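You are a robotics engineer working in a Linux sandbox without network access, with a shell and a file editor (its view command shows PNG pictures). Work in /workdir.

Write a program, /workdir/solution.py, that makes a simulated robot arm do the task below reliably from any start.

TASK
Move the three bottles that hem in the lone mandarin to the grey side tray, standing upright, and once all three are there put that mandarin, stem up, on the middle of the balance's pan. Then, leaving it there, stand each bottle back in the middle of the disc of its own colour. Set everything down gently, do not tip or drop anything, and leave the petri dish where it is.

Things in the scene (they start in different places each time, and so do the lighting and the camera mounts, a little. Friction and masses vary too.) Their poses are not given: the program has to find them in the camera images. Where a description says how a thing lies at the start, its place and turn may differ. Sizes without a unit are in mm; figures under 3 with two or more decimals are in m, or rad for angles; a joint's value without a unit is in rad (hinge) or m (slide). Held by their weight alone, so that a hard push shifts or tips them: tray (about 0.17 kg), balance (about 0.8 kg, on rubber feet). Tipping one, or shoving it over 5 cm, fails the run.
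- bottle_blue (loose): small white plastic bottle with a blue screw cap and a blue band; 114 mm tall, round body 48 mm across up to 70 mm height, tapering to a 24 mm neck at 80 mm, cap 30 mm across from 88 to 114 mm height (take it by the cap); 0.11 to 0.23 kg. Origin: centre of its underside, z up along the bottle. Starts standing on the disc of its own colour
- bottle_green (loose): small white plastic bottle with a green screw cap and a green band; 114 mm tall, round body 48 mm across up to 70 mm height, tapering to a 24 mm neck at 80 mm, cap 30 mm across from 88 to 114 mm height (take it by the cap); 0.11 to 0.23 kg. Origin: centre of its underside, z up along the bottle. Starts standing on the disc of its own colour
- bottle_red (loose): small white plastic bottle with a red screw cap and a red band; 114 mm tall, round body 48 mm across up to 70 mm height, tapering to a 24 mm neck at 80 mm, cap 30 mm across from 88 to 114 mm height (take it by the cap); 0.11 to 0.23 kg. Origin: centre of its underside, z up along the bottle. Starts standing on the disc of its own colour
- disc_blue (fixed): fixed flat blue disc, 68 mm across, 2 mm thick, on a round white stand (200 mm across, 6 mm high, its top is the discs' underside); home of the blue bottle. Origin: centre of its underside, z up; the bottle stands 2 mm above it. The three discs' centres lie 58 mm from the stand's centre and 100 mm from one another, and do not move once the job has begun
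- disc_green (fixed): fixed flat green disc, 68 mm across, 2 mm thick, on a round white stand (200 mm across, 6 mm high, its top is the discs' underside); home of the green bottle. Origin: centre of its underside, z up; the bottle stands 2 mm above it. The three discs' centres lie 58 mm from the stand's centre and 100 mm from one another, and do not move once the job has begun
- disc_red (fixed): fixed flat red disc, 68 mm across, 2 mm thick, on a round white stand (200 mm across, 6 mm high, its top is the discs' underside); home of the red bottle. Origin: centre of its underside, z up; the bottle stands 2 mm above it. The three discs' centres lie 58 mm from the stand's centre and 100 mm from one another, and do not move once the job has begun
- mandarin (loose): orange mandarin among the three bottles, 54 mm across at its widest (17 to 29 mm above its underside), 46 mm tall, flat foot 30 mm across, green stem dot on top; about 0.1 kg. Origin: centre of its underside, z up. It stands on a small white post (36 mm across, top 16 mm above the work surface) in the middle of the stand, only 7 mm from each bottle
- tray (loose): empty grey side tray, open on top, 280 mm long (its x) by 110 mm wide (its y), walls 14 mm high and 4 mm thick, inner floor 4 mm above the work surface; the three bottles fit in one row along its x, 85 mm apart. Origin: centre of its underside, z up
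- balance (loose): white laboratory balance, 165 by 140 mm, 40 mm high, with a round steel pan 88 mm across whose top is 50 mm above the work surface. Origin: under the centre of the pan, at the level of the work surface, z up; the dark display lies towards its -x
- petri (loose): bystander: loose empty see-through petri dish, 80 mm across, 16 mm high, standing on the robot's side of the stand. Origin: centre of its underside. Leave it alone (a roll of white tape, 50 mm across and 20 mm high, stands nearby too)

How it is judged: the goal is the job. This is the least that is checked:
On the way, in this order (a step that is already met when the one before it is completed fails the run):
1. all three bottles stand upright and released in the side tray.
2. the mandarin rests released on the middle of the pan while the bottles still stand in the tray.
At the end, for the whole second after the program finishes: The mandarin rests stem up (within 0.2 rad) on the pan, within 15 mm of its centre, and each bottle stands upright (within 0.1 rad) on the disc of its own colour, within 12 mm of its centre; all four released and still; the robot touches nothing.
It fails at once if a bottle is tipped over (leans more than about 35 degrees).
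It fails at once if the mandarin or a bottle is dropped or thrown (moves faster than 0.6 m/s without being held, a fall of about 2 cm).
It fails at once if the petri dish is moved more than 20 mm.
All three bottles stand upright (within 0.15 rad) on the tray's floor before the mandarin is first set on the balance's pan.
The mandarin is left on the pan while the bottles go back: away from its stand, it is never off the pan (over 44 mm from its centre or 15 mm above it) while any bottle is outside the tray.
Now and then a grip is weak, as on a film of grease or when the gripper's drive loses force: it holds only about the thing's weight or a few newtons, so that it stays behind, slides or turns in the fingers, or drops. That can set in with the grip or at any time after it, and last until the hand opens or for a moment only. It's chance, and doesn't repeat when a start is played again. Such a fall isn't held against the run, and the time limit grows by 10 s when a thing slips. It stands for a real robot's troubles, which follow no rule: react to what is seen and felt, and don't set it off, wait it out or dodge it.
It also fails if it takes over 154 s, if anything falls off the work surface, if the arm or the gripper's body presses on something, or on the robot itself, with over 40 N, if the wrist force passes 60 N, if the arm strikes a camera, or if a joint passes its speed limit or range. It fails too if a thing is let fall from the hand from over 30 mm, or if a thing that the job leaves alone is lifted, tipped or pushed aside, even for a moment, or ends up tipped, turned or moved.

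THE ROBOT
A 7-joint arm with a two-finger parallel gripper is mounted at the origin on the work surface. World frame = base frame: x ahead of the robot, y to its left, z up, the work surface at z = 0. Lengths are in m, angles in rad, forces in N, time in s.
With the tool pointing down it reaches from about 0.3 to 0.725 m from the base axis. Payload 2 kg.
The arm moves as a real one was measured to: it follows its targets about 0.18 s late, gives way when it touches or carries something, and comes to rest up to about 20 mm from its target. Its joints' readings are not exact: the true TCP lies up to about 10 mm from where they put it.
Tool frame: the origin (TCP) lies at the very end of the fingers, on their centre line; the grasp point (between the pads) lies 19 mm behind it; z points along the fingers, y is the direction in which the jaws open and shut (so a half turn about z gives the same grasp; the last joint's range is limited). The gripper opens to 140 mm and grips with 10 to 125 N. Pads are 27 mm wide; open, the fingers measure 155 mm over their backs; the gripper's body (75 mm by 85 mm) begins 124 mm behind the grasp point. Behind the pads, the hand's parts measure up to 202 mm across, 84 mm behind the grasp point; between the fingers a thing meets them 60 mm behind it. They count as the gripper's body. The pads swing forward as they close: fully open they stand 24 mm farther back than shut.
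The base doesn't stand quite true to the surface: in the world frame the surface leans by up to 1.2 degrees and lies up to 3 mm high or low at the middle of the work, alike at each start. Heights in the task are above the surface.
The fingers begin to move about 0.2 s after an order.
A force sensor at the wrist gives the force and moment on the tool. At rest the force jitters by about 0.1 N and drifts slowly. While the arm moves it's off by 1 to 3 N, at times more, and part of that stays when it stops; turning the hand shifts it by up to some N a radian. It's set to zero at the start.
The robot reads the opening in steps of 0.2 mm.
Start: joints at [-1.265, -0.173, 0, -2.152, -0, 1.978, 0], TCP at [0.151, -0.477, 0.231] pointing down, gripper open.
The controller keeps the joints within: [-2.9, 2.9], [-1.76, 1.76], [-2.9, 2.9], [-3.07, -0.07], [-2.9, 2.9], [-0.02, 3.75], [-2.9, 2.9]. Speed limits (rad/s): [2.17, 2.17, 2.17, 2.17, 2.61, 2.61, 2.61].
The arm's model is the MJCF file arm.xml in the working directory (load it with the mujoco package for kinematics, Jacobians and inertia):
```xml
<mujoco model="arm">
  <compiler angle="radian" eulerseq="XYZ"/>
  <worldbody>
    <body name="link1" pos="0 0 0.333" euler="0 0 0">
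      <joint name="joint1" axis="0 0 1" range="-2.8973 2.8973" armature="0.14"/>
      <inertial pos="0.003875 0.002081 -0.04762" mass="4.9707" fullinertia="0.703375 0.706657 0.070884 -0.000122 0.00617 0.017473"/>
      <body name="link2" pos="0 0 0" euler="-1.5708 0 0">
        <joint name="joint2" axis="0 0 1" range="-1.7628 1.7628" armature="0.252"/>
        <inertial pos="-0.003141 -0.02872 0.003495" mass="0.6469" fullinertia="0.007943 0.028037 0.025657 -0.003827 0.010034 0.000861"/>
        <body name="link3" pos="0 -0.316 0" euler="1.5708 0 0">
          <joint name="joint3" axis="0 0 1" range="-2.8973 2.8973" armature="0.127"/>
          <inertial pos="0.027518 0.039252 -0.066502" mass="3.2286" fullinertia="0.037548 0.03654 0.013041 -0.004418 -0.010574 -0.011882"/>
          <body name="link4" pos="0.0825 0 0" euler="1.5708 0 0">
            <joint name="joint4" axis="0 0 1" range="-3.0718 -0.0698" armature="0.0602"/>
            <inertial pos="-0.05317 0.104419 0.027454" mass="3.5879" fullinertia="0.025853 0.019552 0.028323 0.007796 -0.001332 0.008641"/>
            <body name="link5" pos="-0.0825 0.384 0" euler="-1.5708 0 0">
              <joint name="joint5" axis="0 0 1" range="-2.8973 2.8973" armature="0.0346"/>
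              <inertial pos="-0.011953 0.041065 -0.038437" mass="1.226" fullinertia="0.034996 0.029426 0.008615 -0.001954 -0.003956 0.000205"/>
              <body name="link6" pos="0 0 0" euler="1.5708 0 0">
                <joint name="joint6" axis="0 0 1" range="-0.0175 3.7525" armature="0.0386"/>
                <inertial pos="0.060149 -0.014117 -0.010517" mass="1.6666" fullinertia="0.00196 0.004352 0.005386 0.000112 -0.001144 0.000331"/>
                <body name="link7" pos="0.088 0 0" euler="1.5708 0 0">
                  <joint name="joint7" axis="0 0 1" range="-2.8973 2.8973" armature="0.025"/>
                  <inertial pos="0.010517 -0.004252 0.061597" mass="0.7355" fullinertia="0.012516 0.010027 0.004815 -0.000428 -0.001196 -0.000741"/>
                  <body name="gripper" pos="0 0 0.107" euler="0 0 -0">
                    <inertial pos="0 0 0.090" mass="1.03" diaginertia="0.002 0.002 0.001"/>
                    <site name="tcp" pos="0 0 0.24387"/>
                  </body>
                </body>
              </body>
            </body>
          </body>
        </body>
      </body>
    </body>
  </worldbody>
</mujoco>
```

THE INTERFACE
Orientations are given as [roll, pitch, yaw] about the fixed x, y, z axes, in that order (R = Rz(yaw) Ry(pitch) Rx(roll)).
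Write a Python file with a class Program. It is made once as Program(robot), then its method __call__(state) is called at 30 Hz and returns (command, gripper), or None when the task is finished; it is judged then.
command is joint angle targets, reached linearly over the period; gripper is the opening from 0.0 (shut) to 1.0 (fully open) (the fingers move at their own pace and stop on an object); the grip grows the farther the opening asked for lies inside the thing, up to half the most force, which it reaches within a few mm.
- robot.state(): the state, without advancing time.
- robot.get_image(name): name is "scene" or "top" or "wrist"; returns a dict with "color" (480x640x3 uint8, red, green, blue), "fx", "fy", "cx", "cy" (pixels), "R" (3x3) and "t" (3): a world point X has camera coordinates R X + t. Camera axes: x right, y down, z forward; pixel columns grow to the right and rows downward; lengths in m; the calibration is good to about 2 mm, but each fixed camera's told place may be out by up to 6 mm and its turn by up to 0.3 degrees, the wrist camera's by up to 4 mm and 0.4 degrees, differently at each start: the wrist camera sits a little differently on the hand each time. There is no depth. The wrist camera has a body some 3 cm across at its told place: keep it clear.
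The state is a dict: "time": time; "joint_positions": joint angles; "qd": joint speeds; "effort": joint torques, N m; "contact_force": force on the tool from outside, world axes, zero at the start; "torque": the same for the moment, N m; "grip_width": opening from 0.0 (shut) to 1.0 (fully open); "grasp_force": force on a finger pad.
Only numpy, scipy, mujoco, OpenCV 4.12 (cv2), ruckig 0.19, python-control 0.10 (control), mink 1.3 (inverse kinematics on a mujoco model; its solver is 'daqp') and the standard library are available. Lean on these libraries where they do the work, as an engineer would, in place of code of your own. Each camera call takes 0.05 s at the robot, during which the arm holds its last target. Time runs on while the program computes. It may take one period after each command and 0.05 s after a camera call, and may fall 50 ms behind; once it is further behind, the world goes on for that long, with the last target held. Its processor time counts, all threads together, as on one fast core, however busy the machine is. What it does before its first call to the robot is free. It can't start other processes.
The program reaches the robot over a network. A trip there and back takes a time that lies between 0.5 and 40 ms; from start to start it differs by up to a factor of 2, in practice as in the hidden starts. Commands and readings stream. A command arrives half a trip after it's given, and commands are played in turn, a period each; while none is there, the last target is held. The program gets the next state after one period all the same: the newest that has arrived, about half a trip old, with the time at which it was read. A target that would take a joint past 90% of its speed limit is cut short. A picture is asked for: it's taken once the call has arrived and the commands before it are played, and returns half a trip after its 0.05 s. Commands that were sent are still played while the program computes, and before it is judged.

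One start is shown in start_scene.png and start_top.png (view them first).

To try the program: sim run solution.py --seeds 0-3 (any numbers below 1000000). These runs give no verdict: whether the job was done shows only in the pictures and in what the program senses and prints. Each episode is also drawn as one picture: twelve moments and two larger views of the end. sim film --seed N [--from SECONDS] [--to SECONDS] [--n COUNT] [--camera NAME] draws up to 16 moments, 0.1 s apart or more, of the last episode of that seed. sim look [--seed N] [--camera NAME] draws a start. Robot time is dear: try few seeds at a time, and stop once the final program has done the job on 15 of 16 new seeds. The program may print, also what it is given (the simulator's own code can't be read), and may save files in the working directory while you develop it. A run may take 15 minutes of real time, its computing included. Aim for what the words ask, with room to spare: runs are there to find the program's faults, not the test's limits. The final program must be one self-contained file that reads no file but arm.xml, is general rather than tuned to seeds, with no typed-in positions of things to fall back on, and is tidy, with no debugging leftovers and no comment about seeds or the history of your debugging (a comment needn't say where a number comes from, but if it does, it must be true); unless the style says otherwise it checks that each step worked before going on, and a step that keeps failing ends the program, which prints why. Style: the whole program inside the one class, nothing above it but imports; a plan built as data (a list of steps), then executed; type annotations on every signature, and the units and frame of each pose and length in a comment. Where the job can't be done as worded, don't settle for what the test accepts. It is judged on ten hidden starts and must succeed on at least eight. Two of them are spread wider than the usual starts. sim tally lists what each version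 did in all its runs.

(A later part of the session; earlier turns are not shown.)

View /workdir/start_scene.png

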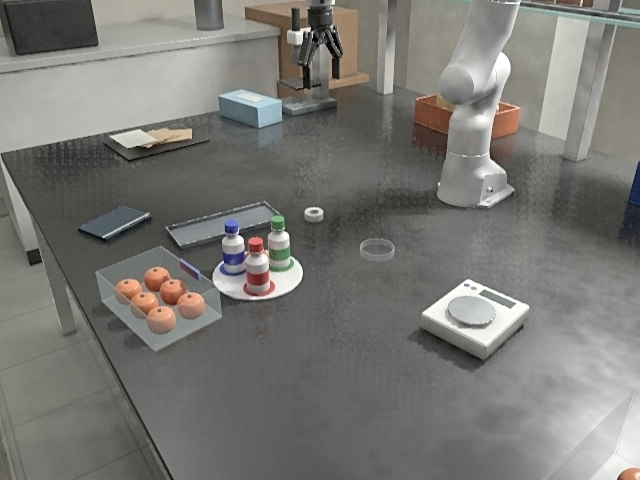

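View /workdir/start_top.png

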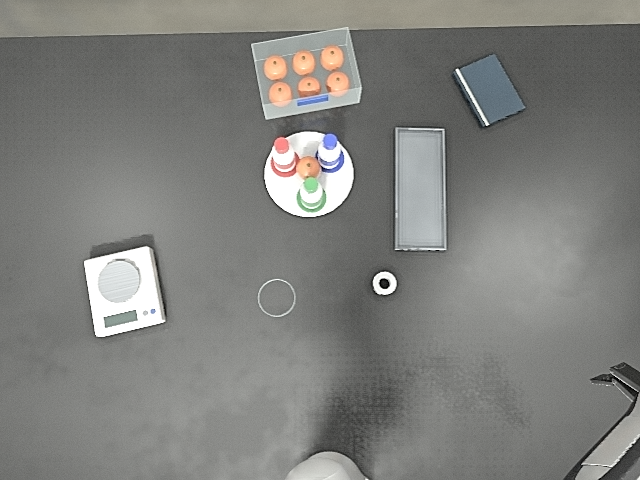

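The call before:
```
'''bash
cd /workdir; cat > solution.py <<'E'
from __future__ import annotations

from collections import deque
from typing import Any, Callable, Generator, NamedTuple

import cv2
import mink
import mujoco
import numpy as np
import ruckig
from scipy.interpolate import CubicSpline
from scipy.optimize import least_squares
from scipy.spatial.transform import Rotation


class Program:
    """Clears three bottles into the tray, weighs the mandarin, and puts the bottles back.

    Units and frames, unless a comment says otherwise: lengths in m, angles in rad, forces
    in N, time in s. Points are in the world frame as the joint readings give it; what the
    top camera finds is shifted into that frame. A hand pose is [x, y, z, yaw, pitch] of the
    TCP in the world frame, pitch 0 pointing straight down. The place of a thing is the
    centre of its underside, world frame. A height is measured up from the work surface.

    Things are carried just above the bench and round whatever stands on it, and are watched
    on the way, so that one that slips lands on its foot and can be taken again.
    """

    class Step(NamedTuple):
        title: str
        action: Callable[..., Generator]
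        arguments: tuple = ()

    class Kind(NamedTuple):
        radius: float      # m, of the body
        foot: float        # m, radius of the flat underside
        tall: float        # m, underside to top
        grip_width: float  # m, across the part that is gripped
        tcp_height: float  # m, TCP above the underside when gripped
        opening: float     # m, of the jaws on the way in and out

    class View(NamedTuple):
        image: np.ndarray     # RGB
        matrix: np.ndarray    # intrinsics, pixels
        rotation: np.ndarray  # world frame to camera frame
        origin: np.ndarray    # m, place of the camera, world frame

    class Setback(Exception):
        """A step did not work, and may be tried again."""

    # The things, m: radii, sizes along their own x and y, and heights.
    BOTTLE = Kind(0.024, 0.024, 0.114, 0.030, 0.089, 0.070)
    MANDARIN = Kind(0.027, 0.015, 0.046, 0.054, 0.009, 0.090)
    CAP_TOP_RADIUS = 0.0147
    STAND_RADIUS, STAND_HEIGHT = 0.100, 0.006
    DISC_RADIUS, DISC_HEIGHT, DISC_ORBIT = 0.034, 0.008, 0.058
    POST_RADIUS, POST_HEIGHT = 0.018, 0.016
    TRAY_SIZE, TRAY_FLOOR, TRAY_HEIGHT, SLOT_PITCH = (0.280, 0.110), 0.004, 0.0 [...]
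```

View /workdir/m.png

```text
d/s_2131.pkl 1.1 0.038 [35, 35, 35, 64, 35, 35, 35] [0.66 0.  ] [ 0.5  -0.27 -0.14] [0.5  0.19] 5
d/s_24701.pkl 1.09 0.038 [35, 35, 35, 64, 35, 35, 35] [0.57 0.09] [ 0.47 -0.22 -0.21] [0.54 0.38] 5
d/s_31130.pkl 1.05 0.038 [35, 35, 35, 64, 35, 35, 35] [ 0.52 -0.  ] [0.56 0.23 0.  ] [ 0.5  -0.37] 5
d/s_39455.pkl 1.18 0.04 [35, 35, 35, 64, 35, 35, 35] [ 0.59 -0.02] [ 0.55  0.24 -0.21] [ 0.43 -0.21] 7
d/s_40545.pkl 1.05 0.036 [35, 35, 35, 64, 35, 35, 35] [0.63 0.02] [ 0.41 -0.3   0.21] [0.62 0.33] 5
d/s_52494.pkl 1.07 0.038 [35, 35, 35, 64, 35, 35, 35] [0.56 0.06] [0.54 0.32 0.1 ] [ 0.55 -0.39] 5
d/s_67482.pkl 1.25 0.038 [35, 35, 35, 64, 35, 35, 35] [ 0.65 -0.1 ] [ 0.44 -0.31 -0.1 ] [0.53 0.29] 5
d/s_6754.pkl 1.11 0.061 [35, 35, 35, 64, 35, 35, 35] [0.55 0.06] [ 0.54 -0.29 -0.14] [0.58 0.32] 8
d/s_69031.pkl 0.98 0.037 [35, 35, 35, 64, 35, 35, 35] [0.53 0.07] [0.44 0.29 0.  ] [ 0.55 -0.3 ] 5
d/s_73673.pkl 1.05 0.039 [35, 35, 35, 64, 35, 35, 35] [ 0.58 -0.06] [0.51 0.32 0.  ] [ 0.47 -0.34] 5
d/s_75060.pkl 1.07 0.044 [35, 35, 35, 64, 35, 35, 35] [0.6  0.05] [ 0.43 -0.37  0.14] [0.49 0.32] 8
d/s_75176.pkl 1.05 0.037 [35, 35, 35, 64, 35, 35, 35] [0.65 0.05] [0.5  0.32 0.  ] [ 0.4 -0.3] 5
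d/s_76366.pkl 1.05 0.037 [35, 35, 35, 64, 35, 35, 35] [0.64 0.03] [ 0.53 -0.29  0.14] [0.59 0.36] 5
d/s_76898.pkl Setback('the pan is not to be seen')
d/s_76898.pkl 0.96 0.029 [35, 35, 35, 35, 35, 35, 35] [ 0.49 -0.11] [ 0.44  0.34 -0.14] [0. 0.] 0
d/s_81311.pkl 1.06 0.038 [35, 35, 35, 64, 35, 35, 35] [0.63 0.13] [0.42 0.33 0.  ] [ 0.47 -0.29] 5
d/s_89038.pkl 1.09 0.04 [35, 35, 35, 64, 35, 35, 35] [ 0.67 -0.1 ] [ 0.45  0.4  -0.1 ] [ 0.59 -0.4 ] 5
d/s_93077.pkl 1.02 0.044 [35, 35, 35, 64, 35, 35, 35] [ 0.54 -0.02] [ 0.48  0.41 -0.1 ] [ 0.36 -0.26] 8
d/s_94608.pkl 1.14 0.038 [35, 35, 35, 64, 35, 35, 35] [0.53 0.14] [ 0.51 -0.2  -0.07] [0.56 0.34] 5
d/s_95524.pkl 1.04 0.041 [35, 35, 35, 64, 35, 35, 35] [ 0.61 -0.07] [ 0.64 -0.25  0.  ] [0.46 0.28] 7
d/s_99408.pkl 1.19 0.039 [35, 35, 35, 64, 35, 35, 35] [ 0.61 -0.11] [0.53 0.34 0.  ] [ 0.59 -0.38] 5
```

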